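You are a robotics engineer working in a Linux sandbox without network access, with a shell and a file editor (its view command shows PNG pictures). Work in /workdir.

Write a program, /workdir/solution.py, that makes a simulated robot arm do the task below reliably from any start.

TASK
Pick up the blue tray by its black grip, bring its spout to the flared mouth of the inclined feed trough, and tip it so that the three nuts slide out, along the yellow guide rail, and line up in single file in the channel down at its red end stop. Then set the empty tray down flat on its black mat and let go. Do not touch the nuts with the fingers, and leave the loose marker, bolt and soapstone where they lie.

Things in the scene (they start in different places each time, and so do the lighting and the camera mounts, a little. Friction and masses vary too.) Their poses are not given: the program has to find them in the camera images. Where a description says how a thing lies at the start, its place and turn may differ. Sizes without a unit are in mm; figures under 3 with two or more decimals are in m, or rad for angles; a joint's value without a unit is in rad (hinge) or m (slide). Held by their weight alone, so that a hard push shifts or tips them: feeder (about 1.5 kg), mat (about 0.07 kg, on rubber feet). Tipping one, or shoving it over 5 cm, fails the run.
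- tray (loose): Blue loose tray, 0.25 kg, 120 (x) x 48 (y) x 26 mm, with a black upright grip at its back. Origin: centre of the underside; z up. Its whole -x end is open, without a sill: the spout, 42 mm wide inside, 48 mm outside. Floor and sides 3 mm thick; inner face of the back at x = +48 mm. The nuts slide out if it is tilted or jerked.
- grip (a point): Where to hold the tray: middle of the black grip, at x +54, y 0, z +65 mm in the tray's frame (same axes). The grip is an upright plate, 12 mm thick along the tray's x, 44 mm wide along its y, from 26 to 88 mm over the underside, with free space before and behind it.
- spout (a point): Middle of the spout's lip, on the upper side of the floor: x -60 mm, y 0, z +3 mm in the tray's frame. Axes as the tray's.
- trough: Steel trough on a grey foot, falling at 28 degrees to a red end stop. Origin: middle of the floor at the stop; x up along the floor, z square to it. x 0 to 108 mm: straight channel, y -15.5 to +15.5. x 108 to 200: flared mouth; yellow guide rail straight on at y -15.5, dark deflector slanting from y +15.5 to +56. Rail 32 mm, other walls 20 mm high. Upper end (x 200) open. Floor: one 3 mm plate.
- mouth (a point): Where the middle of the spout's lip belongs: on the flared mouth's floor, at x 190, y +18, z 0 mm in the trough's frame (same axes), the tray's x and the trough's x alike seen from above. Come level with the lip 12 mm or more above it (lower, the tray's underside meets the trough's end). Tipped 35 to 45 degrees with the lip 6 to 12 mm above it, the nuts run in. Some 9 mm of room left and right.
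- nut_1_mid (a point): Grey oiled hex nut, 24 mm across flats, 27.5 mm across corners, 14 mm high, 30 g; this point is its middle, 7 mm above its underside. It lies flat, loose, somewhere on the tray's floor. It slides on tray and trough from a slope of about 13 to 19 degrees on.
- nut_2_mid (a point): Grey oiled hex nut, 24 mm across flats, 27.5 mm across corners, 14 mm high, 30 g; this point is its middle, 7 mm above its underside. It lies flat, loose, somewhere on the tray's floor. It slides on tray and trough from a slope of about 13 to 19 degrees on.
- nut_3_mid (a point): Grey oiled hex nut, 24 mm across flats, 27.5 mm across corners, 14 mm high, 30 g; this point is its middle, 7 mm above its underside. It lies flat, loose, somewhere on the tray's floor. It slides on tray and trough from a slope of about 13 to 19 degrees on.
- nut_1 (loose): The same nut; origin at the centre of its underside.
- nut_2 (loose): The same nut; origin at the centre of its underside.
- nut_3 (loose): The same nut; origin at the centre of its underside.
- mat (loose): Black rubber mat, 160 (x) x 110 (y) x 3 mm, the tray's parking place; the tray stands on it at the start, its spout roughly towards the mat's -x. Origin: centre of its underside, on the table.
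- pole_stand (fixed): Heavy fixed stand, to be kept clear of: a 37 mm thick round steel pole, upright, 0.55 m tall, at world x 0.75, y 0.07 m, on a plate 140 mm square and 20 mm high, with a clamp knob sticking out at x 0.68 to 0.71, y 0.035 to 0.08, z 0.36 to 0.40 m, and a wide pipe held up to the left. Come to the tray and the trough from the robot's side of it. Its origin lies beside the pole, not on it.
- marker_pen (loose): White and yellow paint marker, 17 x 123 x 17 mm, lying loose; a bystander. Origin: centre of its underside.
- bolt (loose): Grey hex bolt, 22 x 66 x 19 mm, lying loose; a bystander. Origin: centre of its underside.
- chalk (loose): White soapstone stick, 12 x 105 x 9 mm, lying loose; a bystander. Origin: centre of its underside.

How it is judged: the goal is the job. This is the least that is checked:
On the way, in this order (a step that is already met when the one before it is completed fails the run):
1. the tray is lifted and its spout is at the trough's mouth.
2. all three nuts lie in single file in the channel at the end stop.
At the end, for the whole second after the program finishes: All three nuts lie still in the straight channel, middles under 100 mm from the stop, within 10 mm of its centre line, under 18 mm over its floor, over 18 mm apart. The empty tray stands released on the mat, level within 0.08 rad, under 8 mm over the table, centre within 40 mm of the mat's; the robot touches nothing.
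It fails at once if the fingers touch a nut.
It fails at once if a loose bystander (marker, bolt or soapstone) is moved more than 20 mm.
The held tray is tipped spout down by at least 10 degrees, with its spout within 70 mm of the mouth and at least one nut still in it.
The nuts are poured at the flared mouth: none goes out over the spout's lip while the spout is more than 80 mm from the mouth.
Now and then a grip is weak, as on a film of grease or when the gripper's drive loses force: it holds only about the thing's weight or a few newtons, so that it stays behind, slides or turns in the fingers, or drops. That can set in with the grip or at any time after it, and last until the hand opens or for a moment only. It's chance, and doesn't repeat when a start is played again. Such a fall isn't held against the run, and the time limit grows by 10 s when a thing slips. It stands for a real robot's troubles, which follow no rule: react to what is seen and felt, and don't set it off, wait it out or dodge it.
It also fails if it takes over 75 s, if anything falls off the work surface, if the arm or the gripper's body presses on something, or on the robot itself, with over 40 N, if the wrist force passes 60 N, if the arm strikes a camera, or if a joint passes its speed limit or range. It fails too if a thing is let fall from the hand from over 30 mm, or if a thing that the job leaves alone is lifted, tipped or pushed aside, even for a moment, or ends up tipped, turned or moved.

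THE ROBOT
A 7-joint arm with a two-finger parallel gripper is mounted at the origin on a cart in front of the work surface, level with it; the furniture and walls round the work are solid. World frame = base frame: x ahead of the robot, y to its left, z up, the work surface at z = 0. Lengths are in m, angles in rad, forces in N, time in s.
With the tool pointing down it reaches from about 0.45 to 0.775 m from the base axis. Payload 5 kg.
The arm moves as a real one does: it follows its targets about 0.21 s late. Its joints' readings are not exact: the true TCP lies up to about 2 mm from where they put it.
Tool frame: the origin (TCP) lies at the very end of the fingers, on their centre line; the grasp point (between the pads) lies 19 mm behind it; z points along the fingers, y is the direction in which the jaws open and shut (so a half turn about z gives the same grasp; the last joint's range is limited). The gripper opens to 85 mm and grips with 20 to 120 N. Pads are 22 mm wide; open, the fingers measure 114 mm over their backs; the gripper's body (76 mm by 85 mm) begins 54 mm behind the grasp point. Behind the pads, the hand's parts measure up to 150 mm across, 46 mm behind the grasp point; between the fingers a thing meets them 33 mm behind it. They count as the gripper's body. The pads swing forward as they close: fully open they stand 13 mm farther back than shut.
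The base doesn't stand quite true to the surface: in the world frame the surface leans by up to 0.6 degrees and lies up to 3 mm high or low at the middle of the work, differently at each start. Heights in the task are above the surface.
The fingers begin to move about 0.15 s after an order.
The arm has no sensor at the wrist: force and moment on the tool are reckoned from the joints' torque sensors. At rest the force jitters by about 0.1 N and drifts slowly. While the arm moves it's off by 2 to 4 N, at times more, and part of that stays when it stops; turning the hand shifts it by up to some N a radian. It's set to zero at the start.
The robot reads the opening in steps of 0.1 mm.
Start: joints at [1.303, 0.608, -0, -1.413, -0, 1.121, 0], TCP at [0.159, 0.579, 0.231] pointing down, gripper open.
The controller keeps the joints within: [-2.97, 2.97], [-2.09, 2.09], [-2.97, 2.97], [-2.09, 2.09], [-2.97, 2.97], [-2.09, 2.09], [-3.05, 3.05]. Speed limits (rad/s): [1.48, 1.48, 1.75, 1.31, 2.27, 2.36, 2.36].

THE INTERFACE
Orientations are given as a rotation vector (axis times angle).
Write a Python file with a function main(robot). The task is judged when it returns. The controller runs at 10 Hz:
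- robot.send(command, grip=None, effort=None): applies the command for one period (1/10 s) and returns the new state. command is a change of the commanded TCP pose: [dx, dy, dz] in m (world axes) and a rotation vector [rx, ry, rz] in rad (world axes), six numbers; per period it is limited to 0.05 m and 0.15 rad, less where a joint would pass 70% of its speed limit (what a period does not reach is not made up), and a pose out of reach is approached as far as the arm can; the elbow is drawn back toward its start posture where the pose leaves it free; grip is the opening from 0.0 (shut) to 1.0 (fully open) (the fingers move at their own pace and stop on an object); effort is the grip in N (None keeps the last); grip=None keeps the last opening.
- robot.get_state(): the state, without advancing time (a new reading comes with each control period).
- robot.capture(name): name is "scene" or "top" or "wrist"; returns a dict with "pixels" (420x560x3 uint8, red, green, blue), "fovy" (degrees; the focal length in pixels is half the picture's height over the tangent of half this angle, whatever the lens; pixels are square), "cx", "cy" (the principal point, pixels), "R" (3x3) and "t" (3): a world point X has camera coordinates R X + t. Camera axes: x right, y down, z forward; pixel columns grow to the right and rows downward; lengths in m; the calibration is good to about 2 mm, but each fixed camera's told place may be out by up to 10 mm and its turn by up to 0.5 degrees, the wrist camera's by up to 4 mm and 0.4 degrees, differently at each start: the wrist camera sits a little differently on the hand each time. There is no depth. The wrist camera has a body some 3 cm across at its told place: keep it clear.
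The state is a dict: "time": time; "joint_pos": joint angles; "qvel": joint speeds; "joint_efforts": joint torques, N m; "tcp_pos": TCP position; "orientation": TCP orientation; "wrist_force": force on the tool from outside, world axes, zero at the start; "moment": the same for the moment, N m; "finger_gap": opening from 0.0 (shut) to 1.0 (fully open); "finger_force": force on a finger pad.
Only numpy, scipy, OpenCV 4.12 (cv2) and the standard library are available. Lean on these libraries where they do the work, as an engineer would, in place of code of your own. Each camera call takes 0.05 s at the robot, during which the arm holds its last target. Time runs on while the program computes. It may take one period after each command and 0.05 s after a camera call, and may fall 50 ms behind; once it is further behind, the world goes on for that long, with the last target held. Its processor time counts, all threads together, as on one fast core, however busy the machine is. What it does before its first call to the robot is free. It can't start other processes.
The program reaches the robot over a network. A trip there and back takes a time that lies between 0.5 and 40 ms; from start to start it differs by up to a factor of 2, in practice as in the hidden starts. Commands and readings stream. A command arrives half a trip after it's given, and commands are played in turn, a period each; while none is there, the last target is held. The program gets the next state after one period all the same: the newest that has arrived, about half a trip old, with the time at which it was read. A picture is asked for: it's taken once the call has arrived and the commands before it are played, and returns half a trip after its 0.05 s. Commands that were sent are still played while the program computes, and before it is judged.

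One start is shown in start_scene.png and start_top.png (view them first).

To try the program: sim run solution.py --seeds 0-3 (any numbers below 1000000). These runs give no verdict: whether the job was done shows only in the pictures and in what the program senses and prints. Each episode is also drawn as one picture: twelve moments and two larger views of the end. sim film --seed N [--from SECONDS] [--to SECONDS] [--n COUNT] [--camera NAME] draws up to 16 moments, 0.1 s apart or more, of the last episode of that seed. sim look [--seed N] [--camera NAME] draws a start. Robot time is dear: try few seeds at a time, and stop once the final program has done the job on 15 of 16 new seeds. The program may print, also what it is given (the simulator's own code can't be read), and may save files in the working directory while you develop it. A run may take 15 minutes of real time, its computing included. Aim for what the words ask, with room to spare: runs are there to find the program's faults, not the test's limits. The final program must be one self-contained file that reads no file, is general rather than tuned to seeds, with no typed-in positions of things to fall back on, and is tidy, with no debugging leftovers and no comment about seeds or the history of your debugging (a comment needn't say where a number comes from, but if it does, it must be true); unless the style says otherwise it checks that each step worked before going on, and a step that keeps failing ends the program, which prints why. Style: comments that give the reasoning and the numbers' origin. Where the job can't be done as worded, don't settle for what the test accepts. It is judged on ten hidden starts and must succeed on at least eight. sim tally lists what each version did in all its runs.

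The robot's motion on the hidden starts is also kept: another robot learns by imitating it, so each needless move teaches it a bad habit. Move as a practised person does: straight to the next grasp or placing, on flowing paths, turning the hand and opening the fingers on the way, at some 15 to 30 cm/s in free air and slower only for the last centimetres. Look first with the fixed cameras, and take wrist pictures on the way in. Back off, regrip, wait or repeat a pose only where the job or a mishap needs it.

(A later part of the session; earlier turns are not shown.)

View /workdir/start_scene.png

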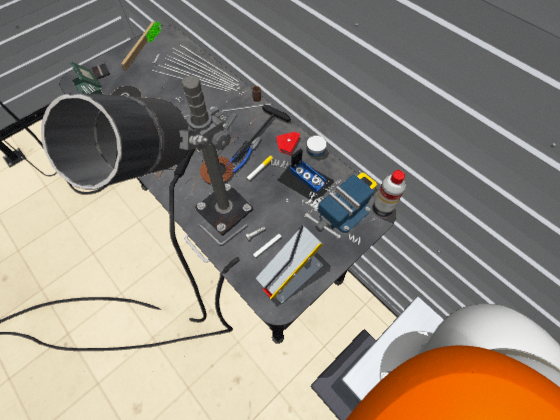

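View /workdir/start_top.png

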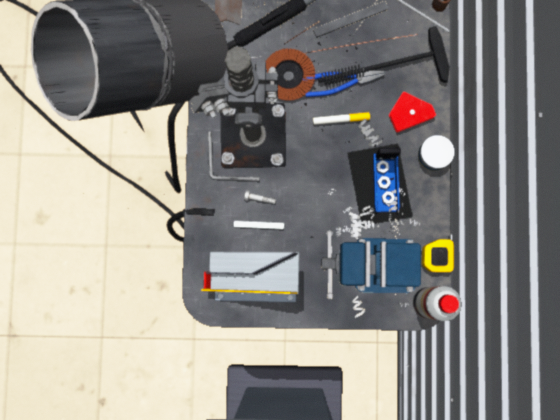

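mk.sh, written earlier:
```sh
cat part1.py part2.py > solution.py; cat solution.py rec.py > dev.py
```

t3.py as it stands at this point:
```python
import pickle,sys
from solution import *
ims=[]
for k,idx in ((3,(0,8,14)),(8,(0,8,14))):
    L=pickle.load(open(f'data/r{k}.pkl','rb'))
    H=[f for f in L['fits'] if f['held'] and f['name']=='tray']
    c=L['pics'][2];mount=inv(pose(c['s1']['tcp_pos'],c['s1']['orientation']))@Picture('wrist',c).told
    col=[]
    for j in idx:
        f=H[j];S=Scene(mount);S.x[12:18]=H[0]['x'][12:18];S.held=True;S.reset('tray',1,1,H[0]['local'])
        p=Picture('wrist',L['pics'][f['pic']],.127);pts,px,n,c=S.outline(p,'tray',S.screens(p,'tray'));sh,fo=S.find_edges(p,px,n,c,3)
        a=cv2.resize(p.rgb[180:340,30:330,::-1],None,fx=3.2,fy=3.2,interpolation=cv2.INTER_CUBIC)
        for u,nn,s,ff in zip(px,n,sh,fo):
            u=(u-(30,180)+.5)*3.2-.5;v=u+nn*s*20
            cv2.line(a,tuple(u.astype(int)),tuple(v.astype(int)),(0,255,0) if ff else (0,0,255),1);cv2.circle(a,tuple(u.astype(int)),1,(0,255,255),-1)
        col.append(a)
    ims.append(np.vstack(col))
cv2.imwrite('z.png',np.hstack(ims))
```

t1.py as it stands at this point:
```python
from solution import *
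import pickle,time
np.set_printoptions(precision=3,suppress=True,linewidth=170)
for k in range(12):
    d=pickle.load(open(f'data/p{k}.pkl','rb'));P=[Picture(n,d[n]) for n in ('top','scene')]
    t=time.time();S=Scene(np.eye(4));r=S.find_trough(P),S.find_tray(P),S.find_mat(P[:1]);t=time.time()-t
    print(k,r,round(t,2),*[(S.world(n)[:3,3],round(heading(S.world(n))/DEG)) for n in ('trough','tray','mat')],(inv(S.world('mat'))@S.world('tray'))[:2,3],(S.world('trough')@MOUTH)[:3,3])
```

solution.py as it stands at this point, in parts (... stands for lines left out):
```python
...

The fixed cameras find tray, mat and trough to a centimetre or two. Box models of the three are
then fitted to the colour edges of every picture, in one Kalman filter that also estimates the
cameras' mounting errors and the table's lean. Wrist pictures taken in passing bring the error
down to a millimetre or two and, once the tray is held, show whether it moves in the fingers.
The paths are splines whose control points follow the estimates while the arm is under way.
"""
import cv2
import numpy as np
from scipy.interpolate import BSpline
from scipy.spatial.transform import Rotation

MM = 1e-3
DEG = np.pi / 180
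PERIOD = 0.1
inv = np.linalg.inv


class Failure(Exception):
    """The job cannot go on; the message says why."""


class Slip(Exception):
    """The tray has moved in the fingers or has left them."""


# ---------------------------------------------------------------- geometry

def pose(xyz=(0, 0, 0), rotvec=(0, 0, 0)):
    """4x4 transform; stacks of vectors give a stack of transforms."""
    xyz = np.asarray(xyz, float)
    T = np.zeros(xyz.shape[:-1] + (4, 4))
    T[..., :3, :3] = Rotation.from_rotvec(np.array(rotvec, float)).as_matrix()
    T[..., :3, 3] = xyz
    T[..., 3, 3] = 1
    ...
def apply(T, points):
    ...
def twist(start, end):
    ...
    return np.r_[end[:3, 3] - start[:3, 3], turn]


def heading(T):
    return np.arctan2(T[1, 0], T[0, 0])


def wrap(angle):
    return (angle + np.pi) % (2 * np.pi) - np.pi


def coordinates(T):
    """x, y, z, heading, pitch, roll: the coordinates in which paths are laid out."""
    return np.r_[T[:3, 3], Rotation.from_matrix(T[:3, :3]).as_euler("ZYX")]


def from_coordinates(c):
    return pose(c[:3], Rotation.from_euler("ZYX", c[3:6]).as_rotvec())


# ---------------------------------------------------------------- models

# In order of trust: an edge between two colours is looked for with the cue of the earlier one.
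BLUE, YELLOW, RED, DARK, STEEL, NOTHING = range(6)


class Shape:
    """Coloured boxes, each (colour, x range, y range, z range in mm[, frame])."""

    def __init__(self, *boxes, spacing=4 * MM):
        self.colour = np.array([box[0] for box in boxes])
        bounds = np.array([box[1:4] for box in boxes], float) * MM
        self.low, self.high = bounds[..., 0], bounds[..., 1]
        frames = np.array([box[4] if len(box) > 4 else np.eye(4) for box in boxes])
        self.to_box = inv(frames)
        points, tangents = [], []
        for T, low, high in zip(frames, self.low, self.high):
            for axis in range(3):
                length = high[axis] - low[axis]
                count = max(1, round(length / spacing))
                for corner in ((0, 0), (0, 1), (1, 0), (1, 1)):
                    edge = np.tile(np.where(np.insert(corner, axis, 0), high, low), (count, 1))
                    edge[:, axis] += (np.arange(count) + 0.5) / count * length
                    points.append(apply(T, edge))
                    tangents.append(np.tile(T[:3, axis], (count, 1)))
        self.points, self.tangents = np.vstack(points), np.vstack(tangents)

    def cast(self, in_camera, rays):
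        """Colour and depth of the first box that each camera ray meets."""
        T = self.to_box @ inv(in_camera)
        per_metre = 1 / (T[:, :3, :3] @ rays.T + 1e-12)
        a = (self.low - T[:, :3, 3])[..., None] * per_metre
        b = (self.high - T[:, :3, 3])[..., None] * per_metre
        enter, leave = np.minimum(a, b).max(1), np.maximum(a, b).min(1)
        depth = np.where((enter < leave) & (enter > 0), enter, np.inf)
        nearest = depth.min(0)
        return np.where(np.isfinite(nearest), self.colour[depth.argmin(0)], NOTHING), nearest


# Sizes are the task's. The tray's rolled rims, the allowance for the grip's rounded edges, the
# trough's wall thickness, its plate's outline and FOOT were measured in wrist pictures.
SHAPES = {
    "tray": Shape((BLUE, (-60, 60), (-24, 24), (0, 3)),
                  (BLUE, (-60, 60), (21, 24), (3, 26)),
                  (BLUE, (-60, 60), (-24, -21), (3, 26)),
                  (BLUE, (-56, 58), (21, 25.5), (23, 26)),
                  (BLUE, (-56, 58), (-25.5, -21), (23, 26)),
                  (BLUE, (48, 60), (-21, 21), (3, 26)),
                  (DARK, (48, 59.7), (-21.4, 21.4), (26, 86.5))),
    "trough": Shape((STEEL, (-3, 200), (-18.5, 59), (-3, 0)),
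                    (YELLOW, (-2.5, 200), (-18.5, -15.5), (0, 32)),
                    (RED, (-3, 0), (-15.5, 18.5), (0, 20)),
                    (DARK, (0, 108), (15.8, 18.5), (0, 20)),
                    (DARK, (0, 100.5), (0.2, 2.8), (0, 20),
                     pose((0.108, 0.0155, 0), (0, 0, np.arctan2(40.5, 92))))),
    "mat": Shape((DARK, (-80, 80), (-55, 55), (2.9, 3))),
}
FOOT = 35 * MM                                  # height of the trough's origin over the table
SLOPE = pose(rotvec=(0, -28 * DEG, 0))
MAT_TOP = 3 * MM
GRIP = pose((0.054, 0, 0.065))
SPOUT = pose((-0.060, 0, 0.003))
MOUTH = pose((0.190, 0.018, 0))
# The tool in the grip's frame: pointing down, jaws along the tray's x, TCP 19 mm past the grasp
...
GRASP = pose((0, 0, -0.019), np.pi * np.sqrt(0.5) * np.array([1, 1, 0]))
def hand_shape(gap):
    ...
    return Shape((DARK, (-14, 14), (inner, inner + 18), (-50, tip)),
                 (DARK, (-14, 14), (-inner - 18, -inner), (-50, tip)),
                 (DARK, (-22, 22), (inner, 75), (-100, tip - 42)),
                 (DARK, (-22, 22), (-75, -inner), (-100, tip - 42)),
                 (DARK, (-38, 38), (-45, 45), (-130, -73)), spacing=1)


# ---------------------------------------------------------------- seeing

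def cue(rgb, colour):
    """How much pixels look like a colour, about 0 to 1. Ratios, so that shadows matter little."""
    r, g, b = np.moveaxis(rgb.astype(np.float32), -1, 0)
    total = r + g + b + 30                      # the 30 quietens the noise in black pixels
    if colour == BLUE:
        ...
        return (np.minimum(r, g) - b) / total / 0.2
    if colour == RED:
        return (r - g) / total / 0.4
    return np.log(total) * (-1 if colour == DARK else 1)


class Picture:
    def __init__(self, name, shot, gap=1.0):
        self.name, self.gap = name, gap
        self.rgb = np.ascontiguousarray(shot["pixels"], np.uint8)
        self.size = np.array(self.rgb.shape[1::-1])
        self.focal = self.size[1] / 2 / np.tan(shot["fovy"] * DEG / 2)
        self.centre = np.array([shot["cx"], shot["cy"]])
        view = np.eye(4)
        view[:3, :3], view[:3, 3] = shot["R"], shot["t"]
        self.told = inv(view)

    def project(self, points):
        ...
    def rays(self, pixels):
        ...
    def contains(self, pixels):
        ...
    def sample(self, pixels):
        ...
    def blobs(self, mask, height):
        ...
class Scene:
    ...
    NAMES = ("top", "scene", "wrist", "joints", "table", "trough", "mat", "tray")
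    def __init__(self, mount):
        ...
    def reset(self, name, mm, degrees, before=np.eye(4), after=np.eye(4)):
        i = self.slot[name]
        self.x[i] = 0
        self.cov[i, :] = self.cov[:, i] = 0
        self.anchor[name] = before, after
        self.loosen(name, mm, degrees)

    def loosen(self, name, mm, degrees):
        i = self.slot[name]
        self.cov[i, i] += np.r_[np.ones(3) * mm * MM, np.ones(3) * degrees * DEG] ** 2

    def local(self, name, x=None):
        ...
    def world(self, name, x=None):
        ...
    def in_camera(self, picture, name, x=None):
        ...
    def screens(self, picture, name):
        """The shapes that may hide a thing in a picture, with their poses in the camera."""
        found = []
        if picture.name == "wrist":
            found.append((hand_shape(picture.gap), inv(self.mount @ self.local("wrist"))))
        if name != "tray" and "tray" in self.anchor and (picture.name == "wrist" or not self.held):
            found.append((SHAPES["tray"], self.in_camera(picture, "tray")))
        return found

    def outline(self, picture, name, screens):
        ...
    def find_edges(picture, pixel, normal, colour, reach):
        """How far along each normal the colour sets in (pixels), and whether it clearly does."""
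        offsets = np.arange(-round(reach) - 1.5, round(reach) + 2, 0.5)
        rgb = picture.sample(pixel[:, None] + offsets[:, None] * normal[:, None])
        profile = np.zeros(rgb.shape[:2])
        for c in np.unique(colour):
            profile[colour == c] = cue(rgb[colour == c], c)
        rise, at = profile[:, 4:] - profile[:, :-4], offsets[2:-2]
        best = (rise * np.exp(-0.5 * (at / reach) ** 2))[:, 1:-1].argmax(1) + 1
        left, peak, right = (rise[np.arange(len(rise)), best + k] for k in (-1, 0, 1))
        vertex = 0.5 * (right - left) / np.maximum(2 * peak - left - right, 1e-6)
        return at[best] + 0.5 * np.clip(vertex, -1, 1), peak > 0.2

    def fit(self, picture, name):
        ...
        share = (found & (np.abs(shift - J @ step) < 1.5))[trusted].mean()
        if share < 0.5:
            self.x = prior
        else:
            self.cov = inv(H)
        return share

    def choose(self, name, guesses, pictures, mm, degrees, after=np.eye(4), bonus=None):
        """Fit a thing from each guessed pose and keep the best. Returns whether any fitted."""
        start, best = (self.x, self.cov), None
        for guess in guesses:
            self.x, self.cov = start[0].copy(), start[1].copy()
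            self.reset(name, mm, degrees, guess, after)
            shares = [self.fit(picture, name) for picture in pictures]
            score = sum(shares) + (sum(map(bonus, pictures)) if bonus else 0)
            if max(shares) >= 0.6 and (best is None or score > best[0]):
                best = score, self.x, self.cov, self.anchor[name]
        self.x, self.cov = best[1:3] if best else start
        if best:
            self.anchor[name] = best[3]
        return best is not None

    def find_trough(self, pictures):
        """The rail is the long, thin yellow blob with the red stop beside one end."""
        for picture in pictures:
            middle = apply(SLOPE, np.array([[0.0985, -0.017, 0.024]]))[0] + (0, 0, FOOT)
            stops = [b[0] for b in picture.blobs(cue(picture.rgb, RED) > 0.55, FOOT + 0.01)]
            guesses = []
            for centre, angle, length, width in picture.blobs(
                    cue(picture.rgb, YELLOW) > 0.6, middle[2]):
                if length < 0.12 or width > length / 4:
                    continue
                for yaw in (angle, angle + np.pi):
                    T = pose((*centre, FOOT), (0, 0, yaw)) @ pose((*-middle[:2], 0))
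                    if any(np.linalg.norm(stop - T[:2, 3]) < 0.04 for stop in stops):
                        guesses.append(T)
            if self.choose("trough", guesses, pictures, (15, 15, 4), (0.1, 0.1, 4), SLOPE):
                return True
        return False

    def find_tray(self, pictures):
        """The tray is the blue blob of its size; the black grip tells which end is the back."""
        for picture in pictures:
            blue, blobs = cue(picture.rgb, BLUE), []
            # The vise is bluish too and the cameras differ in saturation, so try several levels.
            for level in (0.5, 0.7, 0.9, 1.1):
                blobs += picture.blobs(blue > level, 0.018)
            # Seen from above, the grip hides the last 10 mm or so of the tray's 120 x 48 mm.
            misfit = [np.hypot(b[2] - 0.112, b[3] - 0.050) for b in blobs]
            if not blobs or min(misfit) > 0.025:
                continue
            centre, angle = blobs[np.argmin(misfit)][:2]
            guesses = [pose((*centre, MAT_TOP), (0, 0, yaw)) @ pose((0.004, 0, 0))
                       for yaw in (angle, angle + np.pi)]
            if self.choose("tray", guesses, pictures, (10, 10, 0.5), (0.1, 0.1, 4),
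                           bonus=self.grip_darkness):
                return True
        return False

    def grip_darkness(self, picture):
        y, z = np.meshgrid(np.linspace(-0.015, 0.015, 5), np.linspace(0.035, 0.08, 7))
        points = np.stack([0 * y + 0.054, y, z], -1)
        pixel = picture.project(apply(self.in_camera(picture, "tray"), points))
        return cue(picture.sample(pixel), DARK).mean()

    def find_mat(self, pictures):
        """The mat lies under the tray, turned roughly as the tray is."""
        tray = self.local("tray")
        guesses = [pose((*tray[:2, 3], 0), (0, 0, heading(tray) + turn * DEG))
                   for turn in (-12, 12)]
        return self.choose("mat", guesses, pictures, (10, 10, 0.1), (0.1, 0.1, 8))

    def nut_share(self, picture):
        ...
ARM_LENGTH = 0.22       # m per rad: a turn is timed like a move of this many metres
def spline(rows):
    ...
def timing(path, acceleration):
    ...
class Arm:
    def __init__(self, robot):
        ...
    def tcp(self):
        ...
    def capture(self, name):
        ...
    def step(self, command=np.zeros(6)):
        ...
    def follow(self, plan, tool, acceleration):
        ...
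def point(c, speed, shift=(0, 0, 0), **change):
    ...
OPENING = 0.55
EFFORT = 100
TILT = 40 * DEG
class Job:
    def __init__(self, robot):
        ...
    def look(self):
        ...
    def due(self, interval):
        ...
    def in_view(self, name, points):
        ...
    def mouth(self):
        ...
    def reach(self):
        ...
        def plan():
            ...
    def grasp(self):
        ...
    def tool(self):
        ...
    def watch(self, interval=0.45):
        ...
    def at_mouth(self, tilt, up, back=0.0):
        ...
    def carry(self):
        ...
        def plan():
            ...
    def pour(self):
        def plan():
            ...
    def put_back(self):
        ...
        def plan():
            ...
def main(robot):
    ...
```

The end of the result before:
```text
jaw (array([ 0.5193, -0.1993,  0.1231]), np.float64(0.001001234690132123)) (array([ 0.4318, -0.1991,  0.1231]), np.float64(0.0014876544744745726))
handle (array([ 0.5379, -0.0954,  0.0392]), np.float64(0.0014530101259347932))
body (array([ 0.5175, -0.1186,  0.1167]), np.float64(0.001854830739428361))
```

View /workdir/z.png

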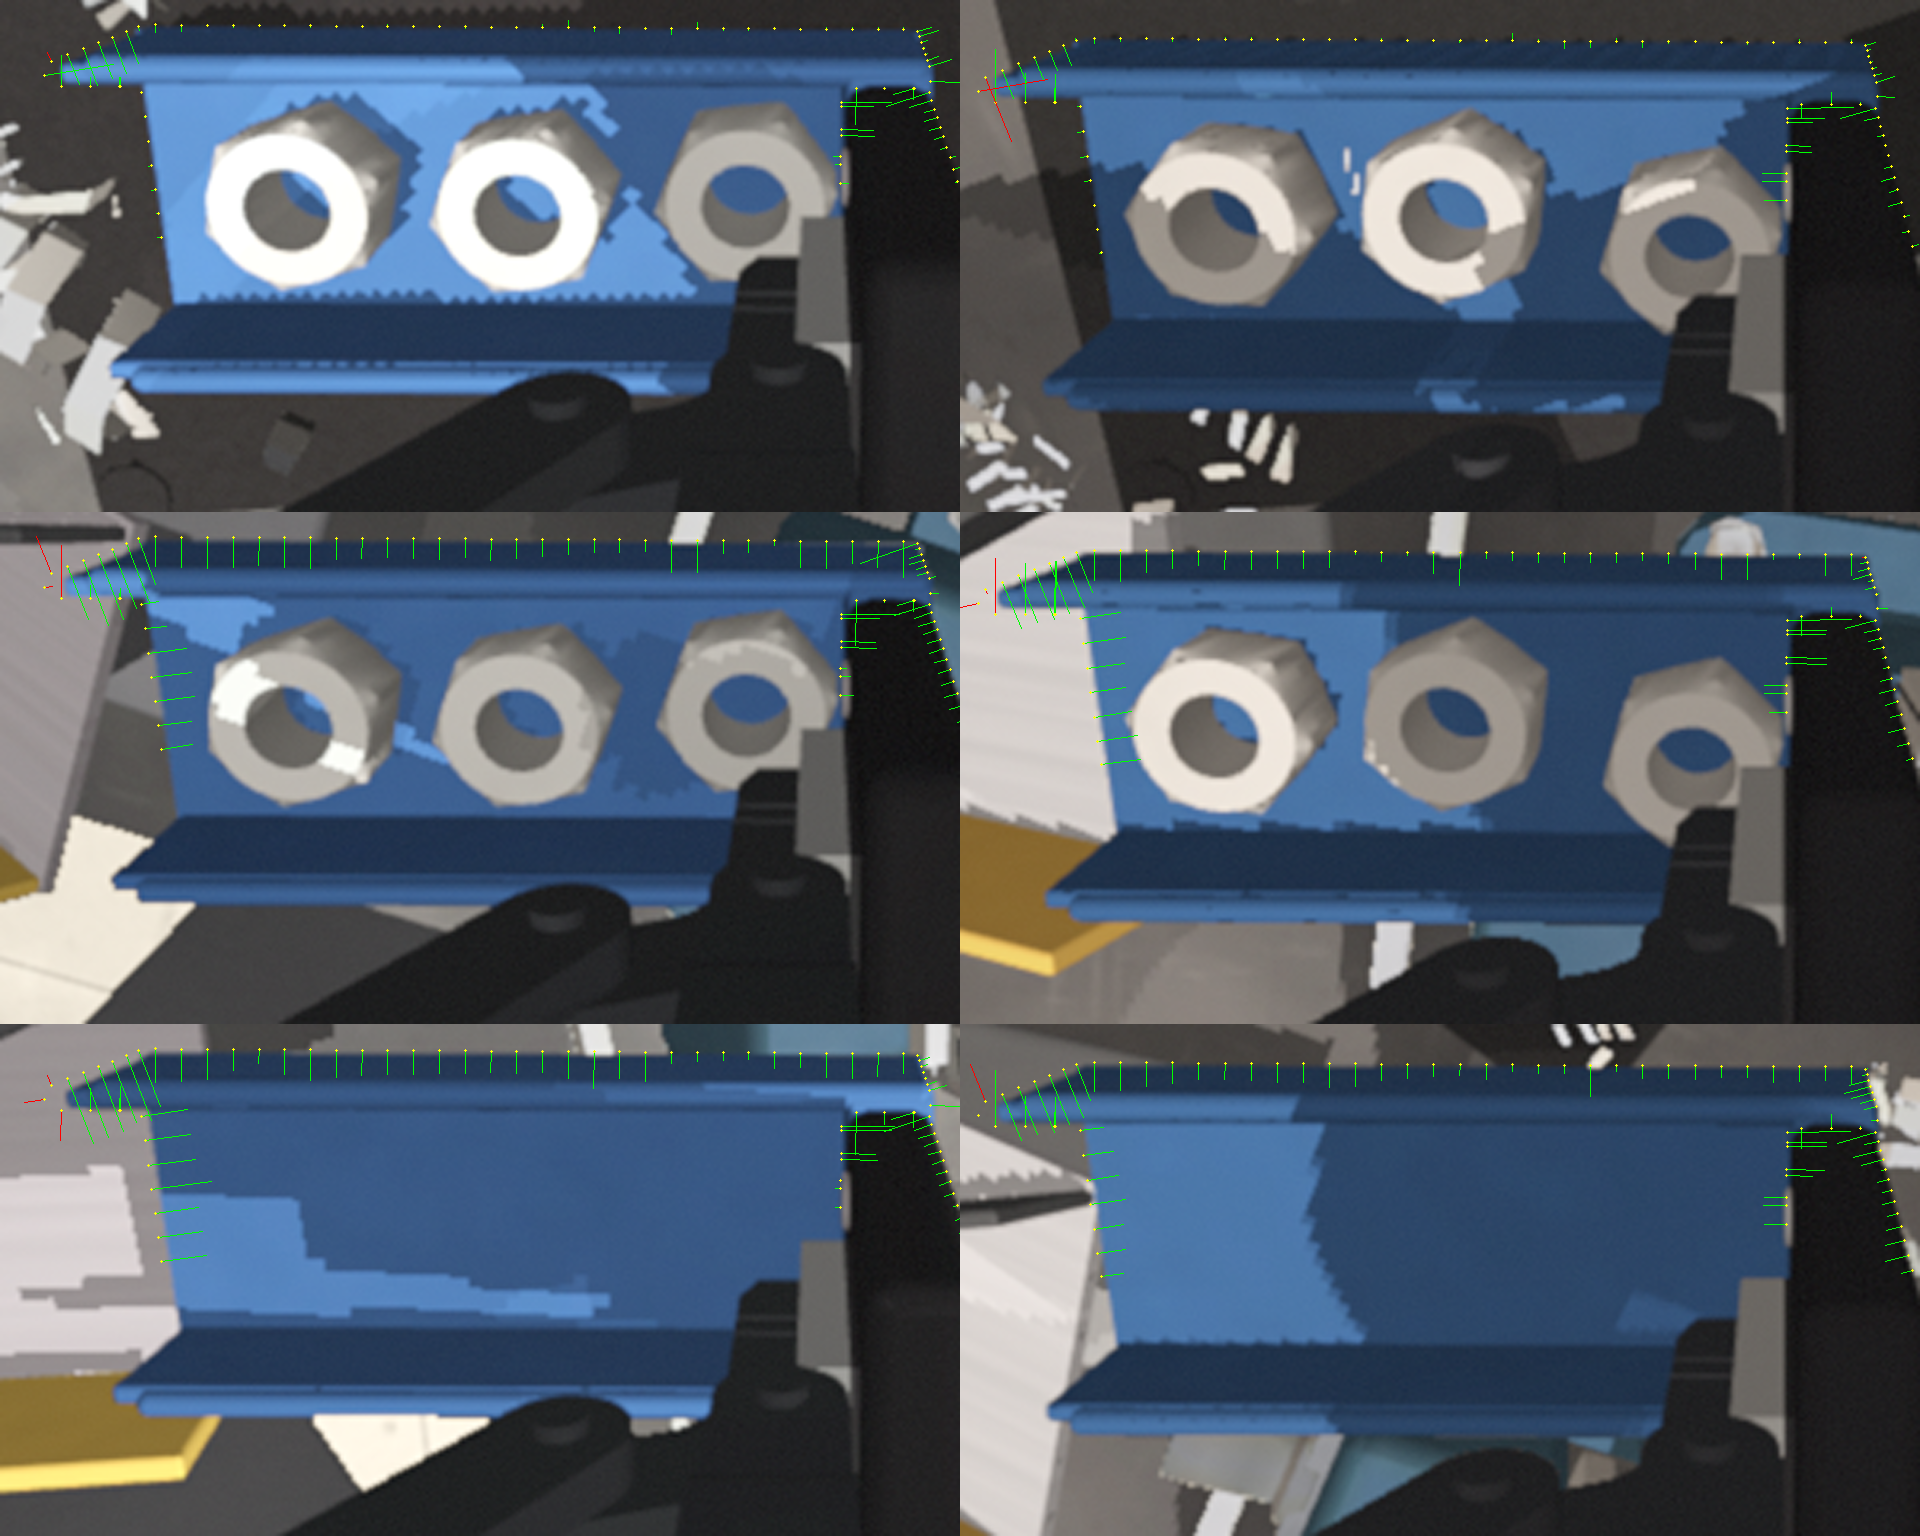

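```bash
cd /workdir; cat > t4.py <<'E'
import pickle,sys
from solution import *
def hand_shape(gap):
    inner, tip = gap * 85 / 2 - 2, 1 - 13 * gap ** 2
    boxes=[(DARK, (-38, 38), (-45, 45), (-130, -73))]
    for side in (-1, 1):
        boxes += [(DARK, (-12, 12), sorted((side * inner, side * (inner + 17))), (-50, tip)),
                  (DARK, (-20, 20), sorted((side * (inner+4), side * (inner + 40))), (-100, tip - 47))]
    return Shape(*boxes, spacing=1)
L=pickle.load(open('data/r3.pkl','rb'));ims=[]
c=L['pics'][2];mount=inv(pose(c['s1']['tcp_pos'],c['s1']['orientation']))@Picture('wrist',c).told
x=L['fits'][-1]['x']
for i in (2,7,19,-3):
    c=L['pics'][i];p=Picture('wrist',c,c['s1']['finger_gap']);S=Scene(mount);S.x=x
    u,v=np.meshgrid(np.arange(560),np.arange(420));d=hand_shape(p.gap).cast(inv(mount@S.local('wrist')),p.rays(np.c_[u.ravel(),v.ravel()]))[1].reshape(420,560)
    a=cv2.resize((255*(p.rgb[...,::-1]/255)**.6).astype(np.uint8),None,fx=1.7,fy=1.7)
    cs=cv2.findContours(cv2.resize(np.isfinite(d).astype(np.uint8),None,fx=1.7,fy=1.7),1,1)[0];cv2.drawContours(a,cs,-1,(0,255,0),1);ims.append(a[300:])
cv2.imwrite('z.png',np.vstack([np.hstack(ims[:2]),np.hstack(ims[2:])]))
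E
python3 t4.py
```

View /workdir/z.png

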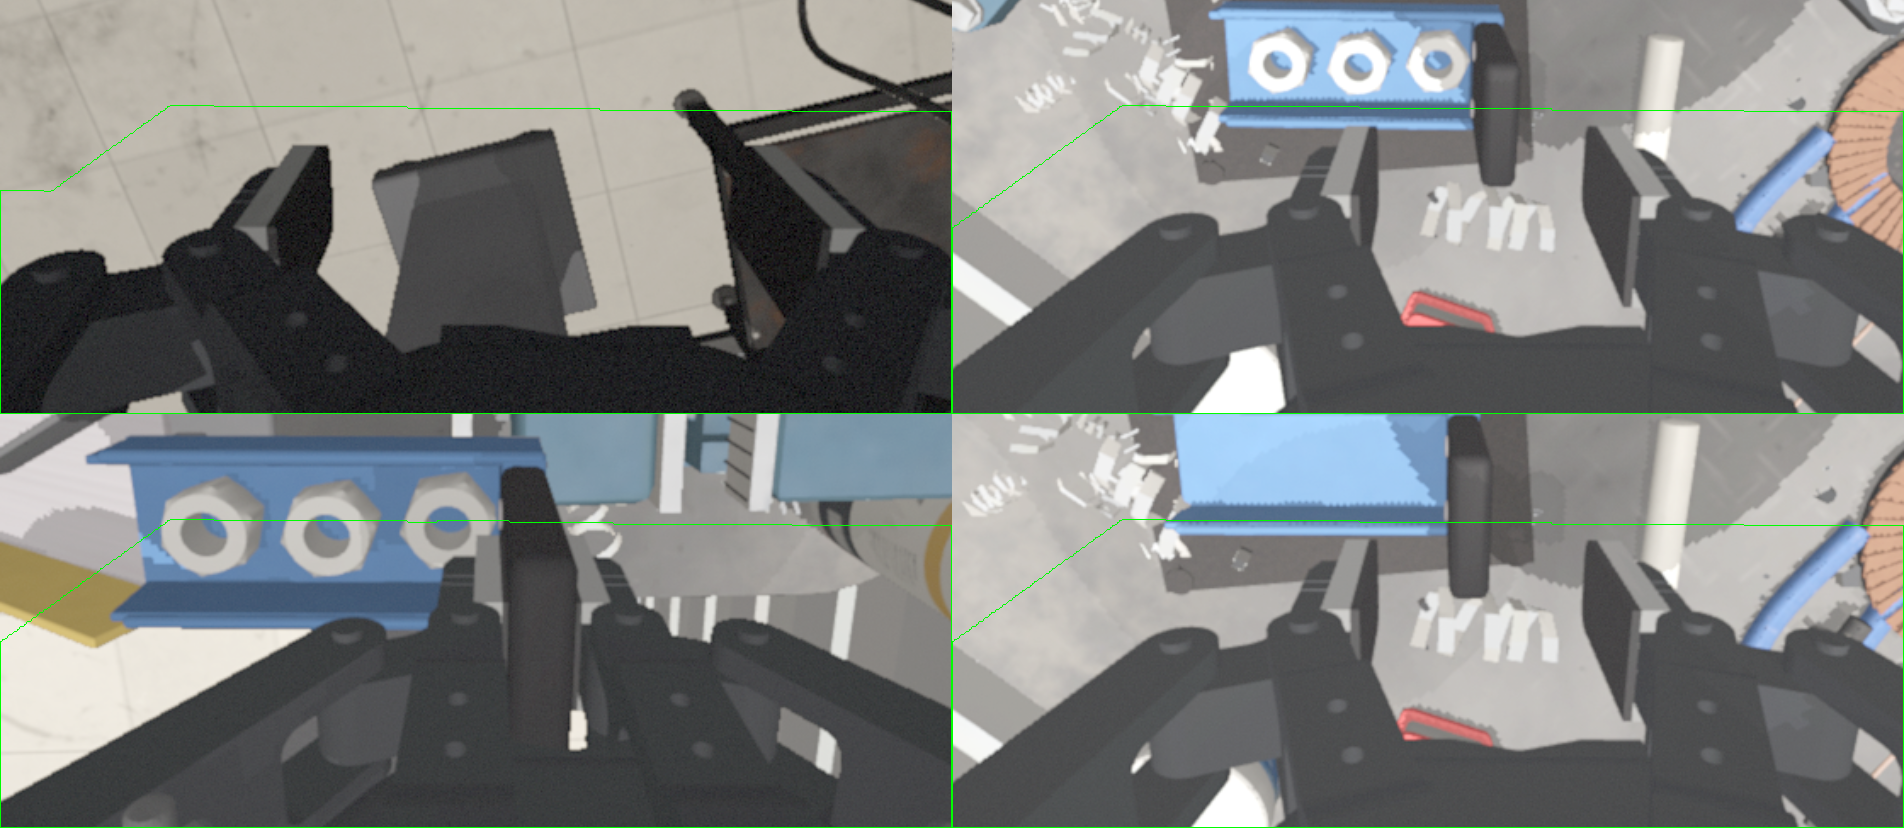

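```bash
cd /workdir; python3 - <<'E'
s=open('part1.py').read()
a=s.index('def hand_shape');b=s.index('# ---------------------------------------------------------------- seeing')
s=s[:a]+'''def hand_shape(gap):
    """Boxes in the tool frame that cover what fingers and linkage hide from the wrist camera."""
    inner, tip = gap * 85 / 2 - 2, 1 - 13 * gap ** 2
    boxes = [(DARK, (-18, 18), (-70, 70), (-130, -85))]
    for side in (-1, 1):
        for half, thickness, behind in ((12, 17, 0), (17, 18, 38), (14, 41, 38)):
            across = sorted((side * inner, side * (inner + thickness)))
            boxes.append((DARK, (-half, half), across, (-100, tip - behind)))
    return Shape(*boxes, spacing=1)


'''+s[b:]
open('part1.py','w').write(s)
s=open('t4.py').read();a=s.index('def hand');b=s.index('L=pickle');open('t4.py','w').write(s[:a]+s[b:])
E
sh mk.sh; python3 t4.py; OMP_NUM_THREADS=1 python3 t2.py
```

View /workdir/z.png

```text
[-0.2 -0.8 -5.3 -5.7 -6.  -6.  -6.  -5.9 -6.4 -6.6 -6.5 -7.7 -6.4 -6.3 -6.2 -6.3 -6.  -6.6 -5.2 -6.2 -5.4]
0 1
[[ 3.2  6.   2.5  3.8  2.6  2.8  1.   3.   2.2  1.8]
 [ 3.5  7.5  2.1  4.4  3.2  2.9  2.1  3.3  1.9  2.6]
 [-0.  -0.3 -0.6  0.6 -0.4 -1.7 -1.6 -0.1 -0.9 -0.8]
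 [ 7.8  8.2  8.3  8.   8.3  8.1  7.8  7.9  7.9  8.4]]
[-0.5 -1.1 -5.6 -5.8 -6.  -6.  -6.  -5.9 -6.4 -6.6 -6.4 -7.6 -6.3 -6.3 -6.1 -6.2 -6.1 -6.6 -5.5 -6.5 -5.6]
0.5 1
[[ 2.7  5.5  2.   3.5  2.   2.5  0.9  2.5  2.   1.6]
 [ 3.2  7.1  1.7  4.   2.9  2.6  2.   3.   1.8  2.3]
 [-0.3 -0.7 -1.   0.3 -0.9 -2.1 -1.6 -0.5 -1.  -0.9]
 [ 8.1  8.5  8.4  8.2  8.3  8.4  8.1  8.   7.7  8.5]]
[-0.8 -1.4 -5.8 -5.9 -5.9 -5.9 -5.8 -5.8 -6.3 -6.4 -6.1 -7.4 -6.2 -6.1 -5.9 -6.1 -6.1 -6.4 -5.7 -6.6 -5.8]
1 1
[[ 2.   4.9  1.3  2.6  1.5  2.2  1.   2.1  1.6  1. ]
 [ 2.9  6.6  1.4  3.4  2.5  2.   1.6  2.5  1.4  1.6]
 [-0.7 -0.9 -1.6 -0.1 -1.2 -2.6 -1.9 -0.8 -1.2 -1.5]
 [ 8.4  8.8  8.5  8.2  8.3  8.4  8.1  8.   7.9  8.5]]
[-1.1 -1.8 -5.8 -5.9 -5.9 -5.9 -5.7 -5.8 -6.1 -6.2 -6.  -7.2 -6.3 -5.9 -5.8 -6.1 -6.  -6.3 -5.7 -6.5 -6. ]
1.3 1
[[ 1.5  4.5  1.1  2.2  1.3  1.8  1.1  1.8  1.5  0.8]
 [ 2.5  6.2  1.1  3.1  2.2  1.5  1.6  2.6  1.4  1.3]
 [-1.  -1.3 -1.9 -0.3 -1.4 -3.  -2.  -1.1 -1.2 -1.7]
 [ 8.5  8.7  8.5  8.3  8.2  8.5  7.9  8.1  7.9  8.6]]
[-0.1 -0.7 -6.5 -6.  -6.  -6.  -6.4 -6.6 -6.6 -6.6 -6.5 -7.1 -6.5 -6.4 -6.4 -6.4 -6.  -5.6 -5.5 -5.7 -6.3]
0 0.05
[[ 3.   7.   2.2  4.4  3.1  2.2  1.8  3.2  2.3  2.2]
 [ 3.   7.   2.2  4.4  3.1  2.2  1.8  3.2  2.3  2.2]
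 [-0.3 -0.3 -0.7  0.4 -0.6 -2.1 -2.6 -0.  -1.2 -0.8]
 [ 7.4  7.5  8.   7.6  8.   8.   7.3  7.8  8.   8.1]]
[-0.7 -1.4 -6.4 -6.2 -6.1 -6.1 -6.3 -6.4 -6.5 -6.5 -6.4 -6.7 -6.3 -6.2 -6.2 -6.2 -5.9 -5.6 -5.9 -6.  -6.4]
1 0.05
[[ 2.5  5.9  1.   3.4  2.2  1.4  1.6  2.2  1.7  1.3]
 [ 2.5  6.   1.   3.4  2.2  1.4  1.6  2.2  1.7  1.3]
 [-0.6 -0.9 -1.8 -0.2 -1.4 -2.7 -2.5 -0.8 -1.3 -1.6]
 [ 8.4  7.8  8.1  8.   8.3  8.   7.1  7.9  8.1  8.4]]
```

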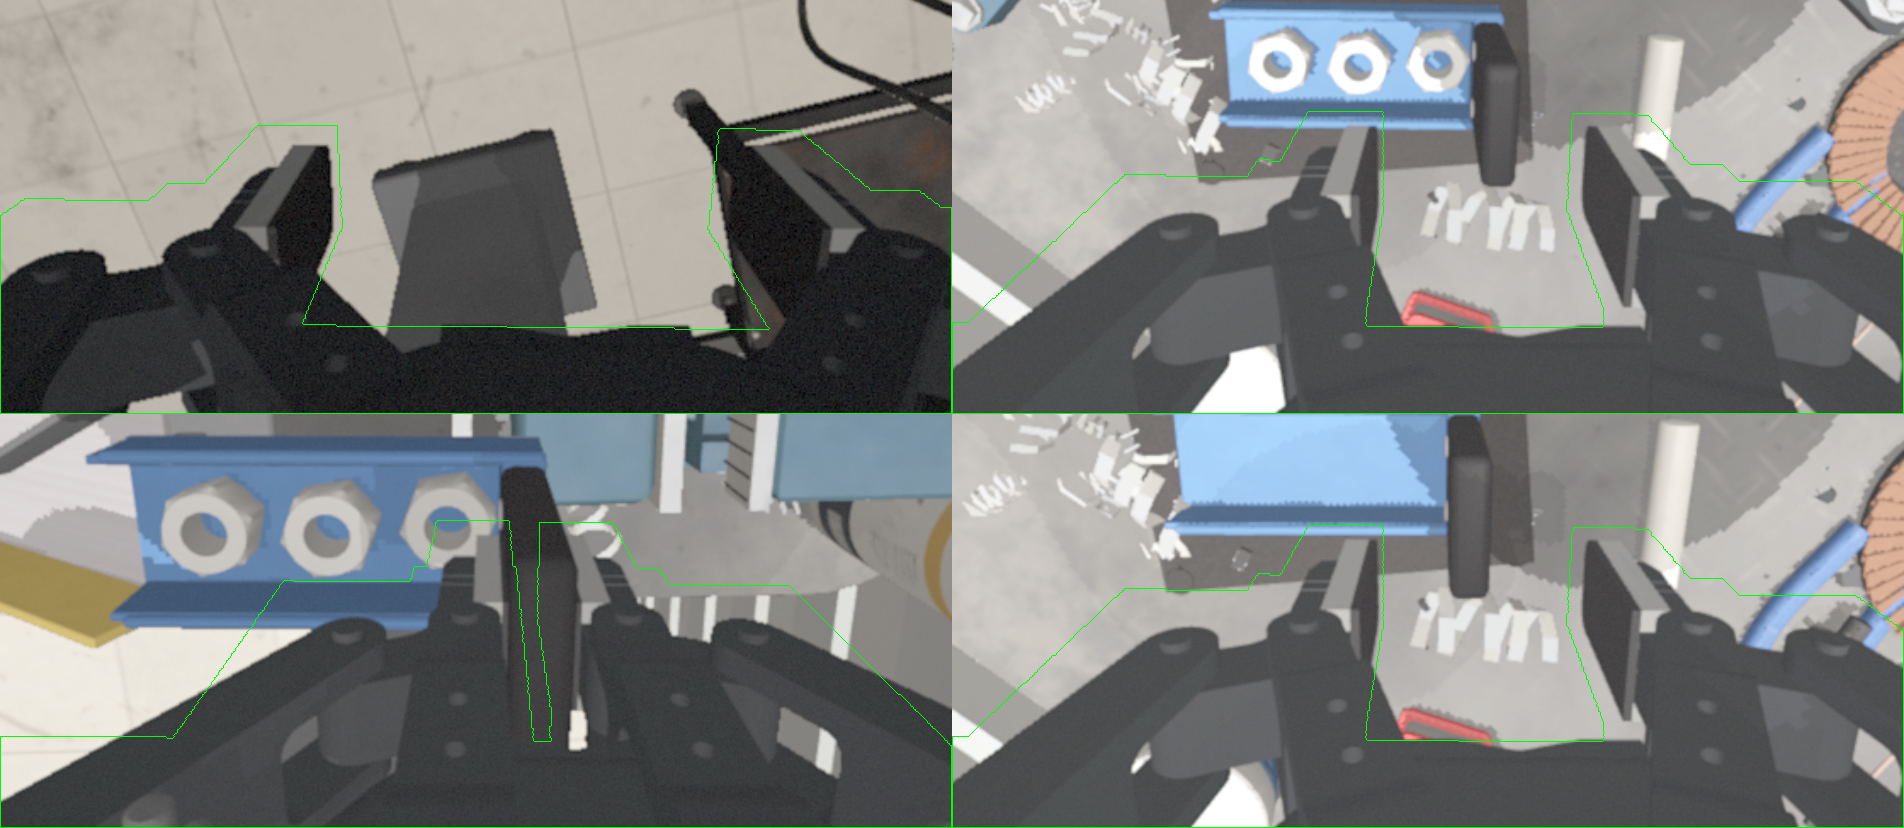

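```bash
cd /workdir; python3 - <<'E'
s=open('part1.py').read()
s=s.replace("((12, 17, 0), (17, 18, 38), (14, 41, 38))","((11, 17, 0), (16, 18, 38), (9, 39, 38))")
s=s.replace('''            profile[colour == c] = cue(rgb[colour == c], c)
''','''            profile[colour == c] = cue(rgb[colour == c], c)
        if reach < 6:
            # A ratio shifts a blurred edge towards its darker side, so undo it for the last pixel.
            light = rgb.sum(-1) + 30.0
            profile *= np.where(colour[:, None] < DARK, light / light[:, -6:].mean(1)[:, None], 1)
''')
s=s.replace("FOOT = 35 * MM","FOOT = 34 * MM")
open('part1.py','w').write(s)
E
sh mk.sh
cat > t5.py <<'E'
import solution,pickle,sys
from solution import *
np.set_printoptions(precision=2,suppress=True,linewidth=220)
cases=[]
for k in (0,2,3,5,6,8):
    L=pickle.load(open(f'data/r{k}.pkl','rb'))
    c=L['pics'][2];mount=inv(pose(c['s1']['tcp_pos'],c['s1']['orientation']))@Picture('wrist',c).told
    F=[f for f in L['fits'] if f['name']=='tray' and f['cam']=='wrist' and f['q']>.6]
    for f in [f for f in F if not f['held']][-3:]+[f for f in F if f['held']][1::7]:
        c=L['pics'][f['pic']];cases.append((Picture('wrist',c,c['s1']['finger_gap']),mount,f['incam'],f['held']))
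def shape(v):
    wh,ry,rlo,rhi,rx,gx0,gx1,gy,gz,bk=v
    return Shape((BLUE, (-60, 60), (-24, 24), (0, 3)),(BLUE, (-60, 60), (21, 24), (3, wh)),(BLUE, (-60, 60), (-24, -21), (3, wh)),
      (BLUE, (rx, 58), (22, ry), (rlo, rhi)),(BLUE, (rx, 58), (-ry, -22), (rlo, rhi)),(BLUE, (48, 60), (-21, 21), (3, bk)),(DARK, (gx0, gx1), (-gy, gy), (bk, gz)))
def cost(v,show=False):
    SHAPES['tray']=shape(v);cs=[];dz=[]
    for p,mount,T,held in cases:
        S=Scene(mount);S.reset('wrist',.001,.001);S.held=True;S.reset('tray',2,.7,mount@T);q=S.fit(p,'tray')
        pts,px,n,c=S.outline(p,'tray',S.screens(p,'tray'));sh,fo=S.find_edges(p,px,n,c,3)
        cs.append(np.mean(np.minimum(sh[fo]**2,2)));dz.append((held,q,S.x[44]*1e3))
    if show: dz=np.array(dz);print(dz[dz[:,0]==0].mean(0),dz[dz[:,0]==1].mean(0))
    return np.mean(cs)
v=np.array([26,25.5,23,26,-56,48,59.7,21.4,86.5,26.]);best=cost(v,1);print(best)
for st in (.8,.4):
  for i in range(len(v)):
    for sg in (1,-1):
        while True:
            w=v.copy();w[i]+=sg*st;c=cost(w)
            if c<best-.002: v,best=w,c
            else: break
  print(v,best)
cost(v,1)
E
OMP_NUM_THREADS=1 python3 t5.py
cat > t6.py <<'E'
import pickle
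from solution import *
from scipy.signal import find_peaks
np.set_printoptions(precision=2,suppress=True,linewidth=220)
def prof(p,T):
    x,y=np.meshgrid(np.arange(-6,204)*MM,np.arange(-18,19)*MM)
    strip=cue(p.sample(p.project(apply(T,np.stack([x,y,0*x+.014],-1)))),STEEL)
    r=np.hypot(*np.mgrid[-12:13,-12:13])
    tpl=np.where((r>7)&(r<11.5),1,0).astype(np.float32);tpl=cv2.GaussianBlur(tpl,(0,0),1.5)
    m=cv2.matchTemplate(strip,tpl,cv2.TM_CCOEFF_NORMED,mask=(r<=12).astype(np.float32))
    m=np.nan_to_num(m).max(0);pk,_=find_peaks(m,height=.3,distance=18)
    return strip,[(int(i+6),round(float(m[i]),2)) for i in pk]
o=[]
for k in range(10):
    L=pickle.load(open(f'data/r{k}.pkl','rb'));tr=[f for f in L['fits'] if f['name']=='trough'][-1];row=[]
    for i,sl in ((-2,0),(-1,6),(0,0)):
        c=L['pics'][i];p=Picture(c['name'],c);x=tr['x'][sl:sl+6]
        s,pk=prof(p,inv(p.told@pose(x[:3],x[3:]))@tr['world']);print(k,i,c['name'],pk);row.append(cv2.normalize(s,None,0,255,cv2.NORM_MINMAX))
    o.append(np.hstack(row))
cv2.imwrite('z.png',cv2.resize(np.vstack(o),None,fx=2.5,fy=2.5).astype(np.uint8))
E
python3 t6.py
```

View /workdir/z.png

```text
[ 0.    0.94 -0.83] [ 1.    0.82 -1.57]
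0.516495935056245
[ 24.4  24.7  23.   26.  -55.2  48.   58.9  21.4  86.5  26. ] 0.37924892840821106
[ 23.2  24.7  23.   26.  -55.2  47.6  58.9  20.6  86.5  26. ] 0.32501218655050684
[0.   0.95 1.4 ] [1.   0.9  0.06]
0 -2 top [(15, 0.85), (38, 0.83), (62, 0.84), (159, 0.33), (185, 0.32)]
0 -1 scene [(14, 0.87), (38, 0.89), (62, 0.89), (159, 0.34)]
0 0 top [(129, 0.41), (148, 0.34), (173, 0.44)]
1 -2 top [(15, 0.83), (39, 0.9), (63, 0.91), (81, 0.5)]
1 -1 scene [(14, 0.63), (39, 0.73), (63, 0.78), (137, 0.49), (170, 0.48)]
1 0 top []
2 -2 top [(16, 0.84), (39, 0.9), (62, 0.9), (80, 0.47)]
2 -1 scene [(15, 0.66), (38, 0.8), (62, 0.68)]
2 0 top []
3 -2 top [(14, 0.84), (37, 0.89), (62, 0.92), (83, 0.42)]
3 -1 scene [(14, 0.87), (38, 0.85), (62, 0.86), (80, 0.36)]
3 0 top [(179, 0.34)]
4 -2 top [(14, 0.85), (37, 0.92), (61, 0.92), (80, 0.44), (161, 0.34)]
4 -1 scene [(13, 0.75), (37, 0.83), (61, 0.85)]
4 0 top []
5 -2 top [(14, 0.88), (37, 0.91), (61, 0.89), (121, 0.41), (151, 0.36), (181, 0.4)]
5 -1 scene [(13, 0.75), (36, 0.73), (60, 0.72)]
5 0 top [(88, 3.4028234663852886e+38), (120, 0.53), (149, 0.45), (167, 0.41)]
6 -2 top [(14, 0.84), (37, 0.88), (61, 0.9), (79, 0.5), (147, 0.4), (167, 0.43)]
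6 -1 scene [(13, 0.71), (37, 0.85), (61, 0.83), (131, 0.48), (156, 0.46), (185, 0.44)]
6 0 top [(136, 0.42), (168, 0.47), (187, 0.41)]
7 -2 top [(14, 0.79), (39, 0.91), (65, 0.93), (84, 0.37)]
7 -1 scene [(14, 0.75), (39, 0.81), (65, 0.84), (185, 0.33)]
7 0 top []
8 -2 top [(14, 0.84), (36, 0.88), (61, 0.87)]
8 -1 scene [(13, 0.75), (36, 0.79), (60, 0.65), (133, 0.36)]
8 0 top []
9 -2 top [(14, 0.83), (38, 0.88), (63, 0.82)]
9 -1 scene [(13, 0.85), (37, 0.85), (63, 0.86)]
9 0 top []
```

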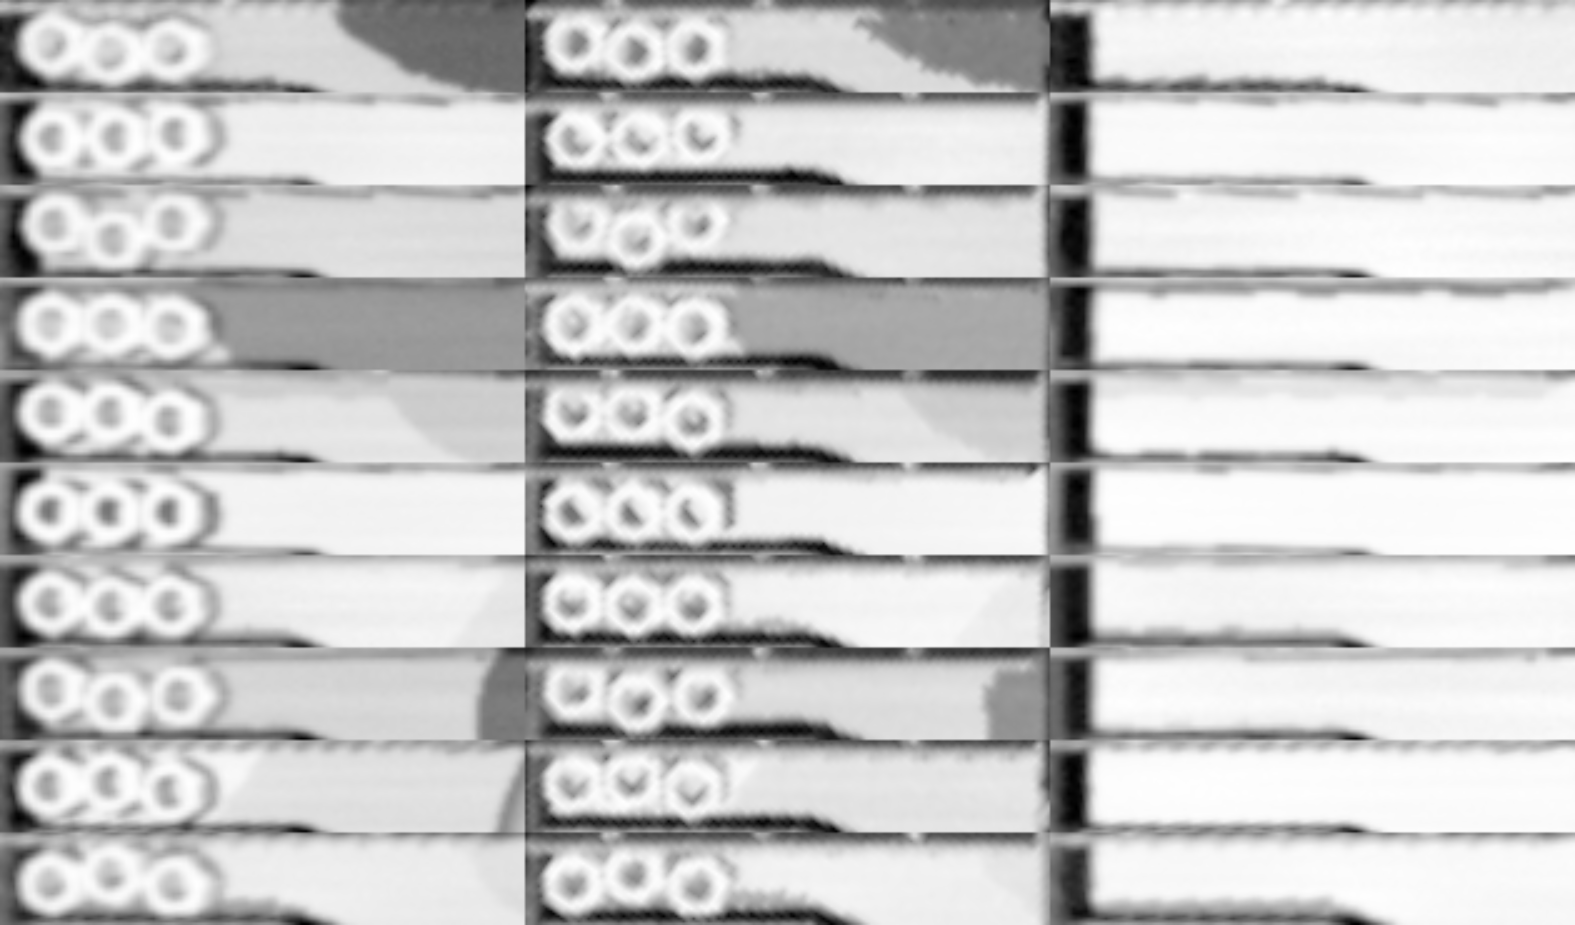

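```bash
cd /workdir; python3 - <<'E'
s=open('part1.py').read()
def rep(a,b):
    global s
    assert s.count(a)==1,a
    s=s.replace(a,b)
rep("from scipy.spatial","from scipy.signal import find_peaks\nfrom scipy.spatial")
rep('''(21, 24), (3, 26)),''','''(21, 24), (3, 24.5)),''')
rep('''(-24, -21), (3, 26)),''','''(-24, -21), (3, 24.5)),''')
rep("(-56, 58), (21, 25.5)","(-55.5, 58), (22, 25.1)")
rep("(-56, 58), (-25.5, -21)","(-55.5, 58), (-25.1, -22)")
rep("(48, 59.7), (-21.4, 21.4)","(48, 59), (-21, 21)")
rep("the allowance for the grip's rounded edges, the","the allowances for its rounded edges, the")
rep('''def wrap(angle):
    return (angle + np.pi) % (2 * np.pi) - np.pi


''','')
rep('''    return np.r_[T[:3, 3], Rotation.from_matrix(T[:3, :3]).as_euler("ZYX")]
''','''    yaw, pitch, roll = Rotation.from_matrix(T[:3, :3]).as_euler("ZYX")
    # The last joint is at mid range with a tray heading of about -90 degrees: wrap opposite that.
    return np.r_[T[:3, 3], yaw - 2 * np.pi * (yaw > np.pi / 2), pitch, roll]
''')
rep('''    return np.arctan2(T[1, 0], T[0, 0])


def coord''','''    return np.arctan2(T[1, 0], T[0, 0])


def distance(a, b):
    return np.linalg.norm(np.subtract(a, b), axis=-1)


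def coord''')
rep('''class Slip(Exception):
    """The tray has moved in the fingers or has left them."""
''','''class Slip(Exception):
    """The tray is still between the fingers, but not held well enough to go on."""


class Lost(Exception):
    """The tray is not between the fingers."""
''')
rep('''    def __init__(self, name, shot, gap=1.0):''','''    def __init__(self, name, shot, gap):''')
rep('''        self.anchor[name] = before, after
        self.loosen(name, mm, degrees)

    def loosen(self, name, mm, degrees):
        i = self.slot[name]
        self.cov[i, i] += np.r_[np.ones(3) * mm * MM, np.ones(3) * degrees * DEG] ** 2
''','''        self.cov[i, i] = np.r_[np.ones(3) * mm * MM, np.ones(3) * degrees * DEG] ** 2
        self.anchor[name] = before, after

    def copy(self):
        other = copy.copy(self)
        other.x, other.cov, other.anchor = self.x.copy(), self.cov.copy(), dict(self.anchor)
        return other

    def adopt(self, other):
        self.x, self.cov, self.anchor = other.x, other.cov, other.anchor
''')
rep("import cv2\n","import copy\n\nimport cv2\n")
rep('''        if name != "tray" and "tray" in self.anchor and (picture.name == "wrist" or not self.held):
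''','''        if name != "tray" and "tray" in self.anchor:
''')
a=s.index("    def choose(");b=s.index("    def find_trough")
s=s[:a]+'''    def choose(self, name, guesses, pictures, mm, degrees, after=np.eye(4)):
        """Fit a thing from each guessed pose and keep the best. Returns whether any fitted."""
        fits = []
        for guess in guesses:
            trial = self.copy()
            trial.reset(name, mm, degrees, guess, after)
            shares = [trial.fit(picture, name) for picture in pictures]
            if max(shares) >= 0.6:
                fits.append((sum(shares), trial))
        if fits:
            self.adopt(max(fits, key=lambda fit: fit[0])[1])
        return bool(fits)

'''+s[b:]
a=s.index("    def find_tray");b=s.index("    def find_mat")
s=s[:a]+'''    def find_tray(self, pictures, fallen=False):
        """The tray is the blue blob of its size. After a fall it may lie higher, or aslant."""
        heights = np.arange(0, 0.14, 0.015) if fallen else [MAT_TOP]
        doubt = ((8, 8, 10), (6, 6, 4)) if fallen else ((10, 10, 0.5), (0.1, 0.1, 4))
        for picture in pictures:
            # The vise is bluish too and the cameras differ in saturation, so try several levels.
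            blue = cue(picture.rgb, BLUE)
            blobs = [(height, *blob) for level in (0.5, 0.7, 0.9, 1.1)
                     for blob in picture.blobs(blue > level, np.add(heights, 0.015))
                     for height in [blob[4] - 0.015]]
            # Seen from above, the grip hides the last 10 mm or so of the tray's 120 x 48 mm.
            blobs = sorted((distance(b[3:5], (0.112, 0.050)), i, b) for i, b in enumerate(blobs))
            for misfit, _, (height, centre, angle, *_) in blobs[:3]:
                guesses = [pose((*centre, height), (0, 0, yaw)) @ pose((0.004, 0, 0))
                           for yaw in (angle, angle + np.pi)]
                if misfit < 0.025 and self.choose("tray", guesses, pictures, *doubt):
                    return True
        return False

'''+s[b:]
open('part1.py','w').write(s)
E
cat > t7.py <<'E'
import pickle
from solution import *
# margin between the two headings of the tray
for k in range(12):
    d=pickle.load(open(f'data/p{k}.pkl','rb'));P=[Picture(n,d[n],1) for n in ('top','scene')]
    S=Scene(np.eye(4));S.find_trough(P);S.find_tray(P);T=S.local('tray');o=[]
    for g in (T,T@pose((-.008,0,0),(0,0,np.pi))):
        t=S.copy();t.reset('tray',(10,10,.5),(.1,.1,4),g);o.append([round(float(t.fit(p,'tray')),2) for p in P])
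    print(k,round(heading(T)/DEG),o)
E
```

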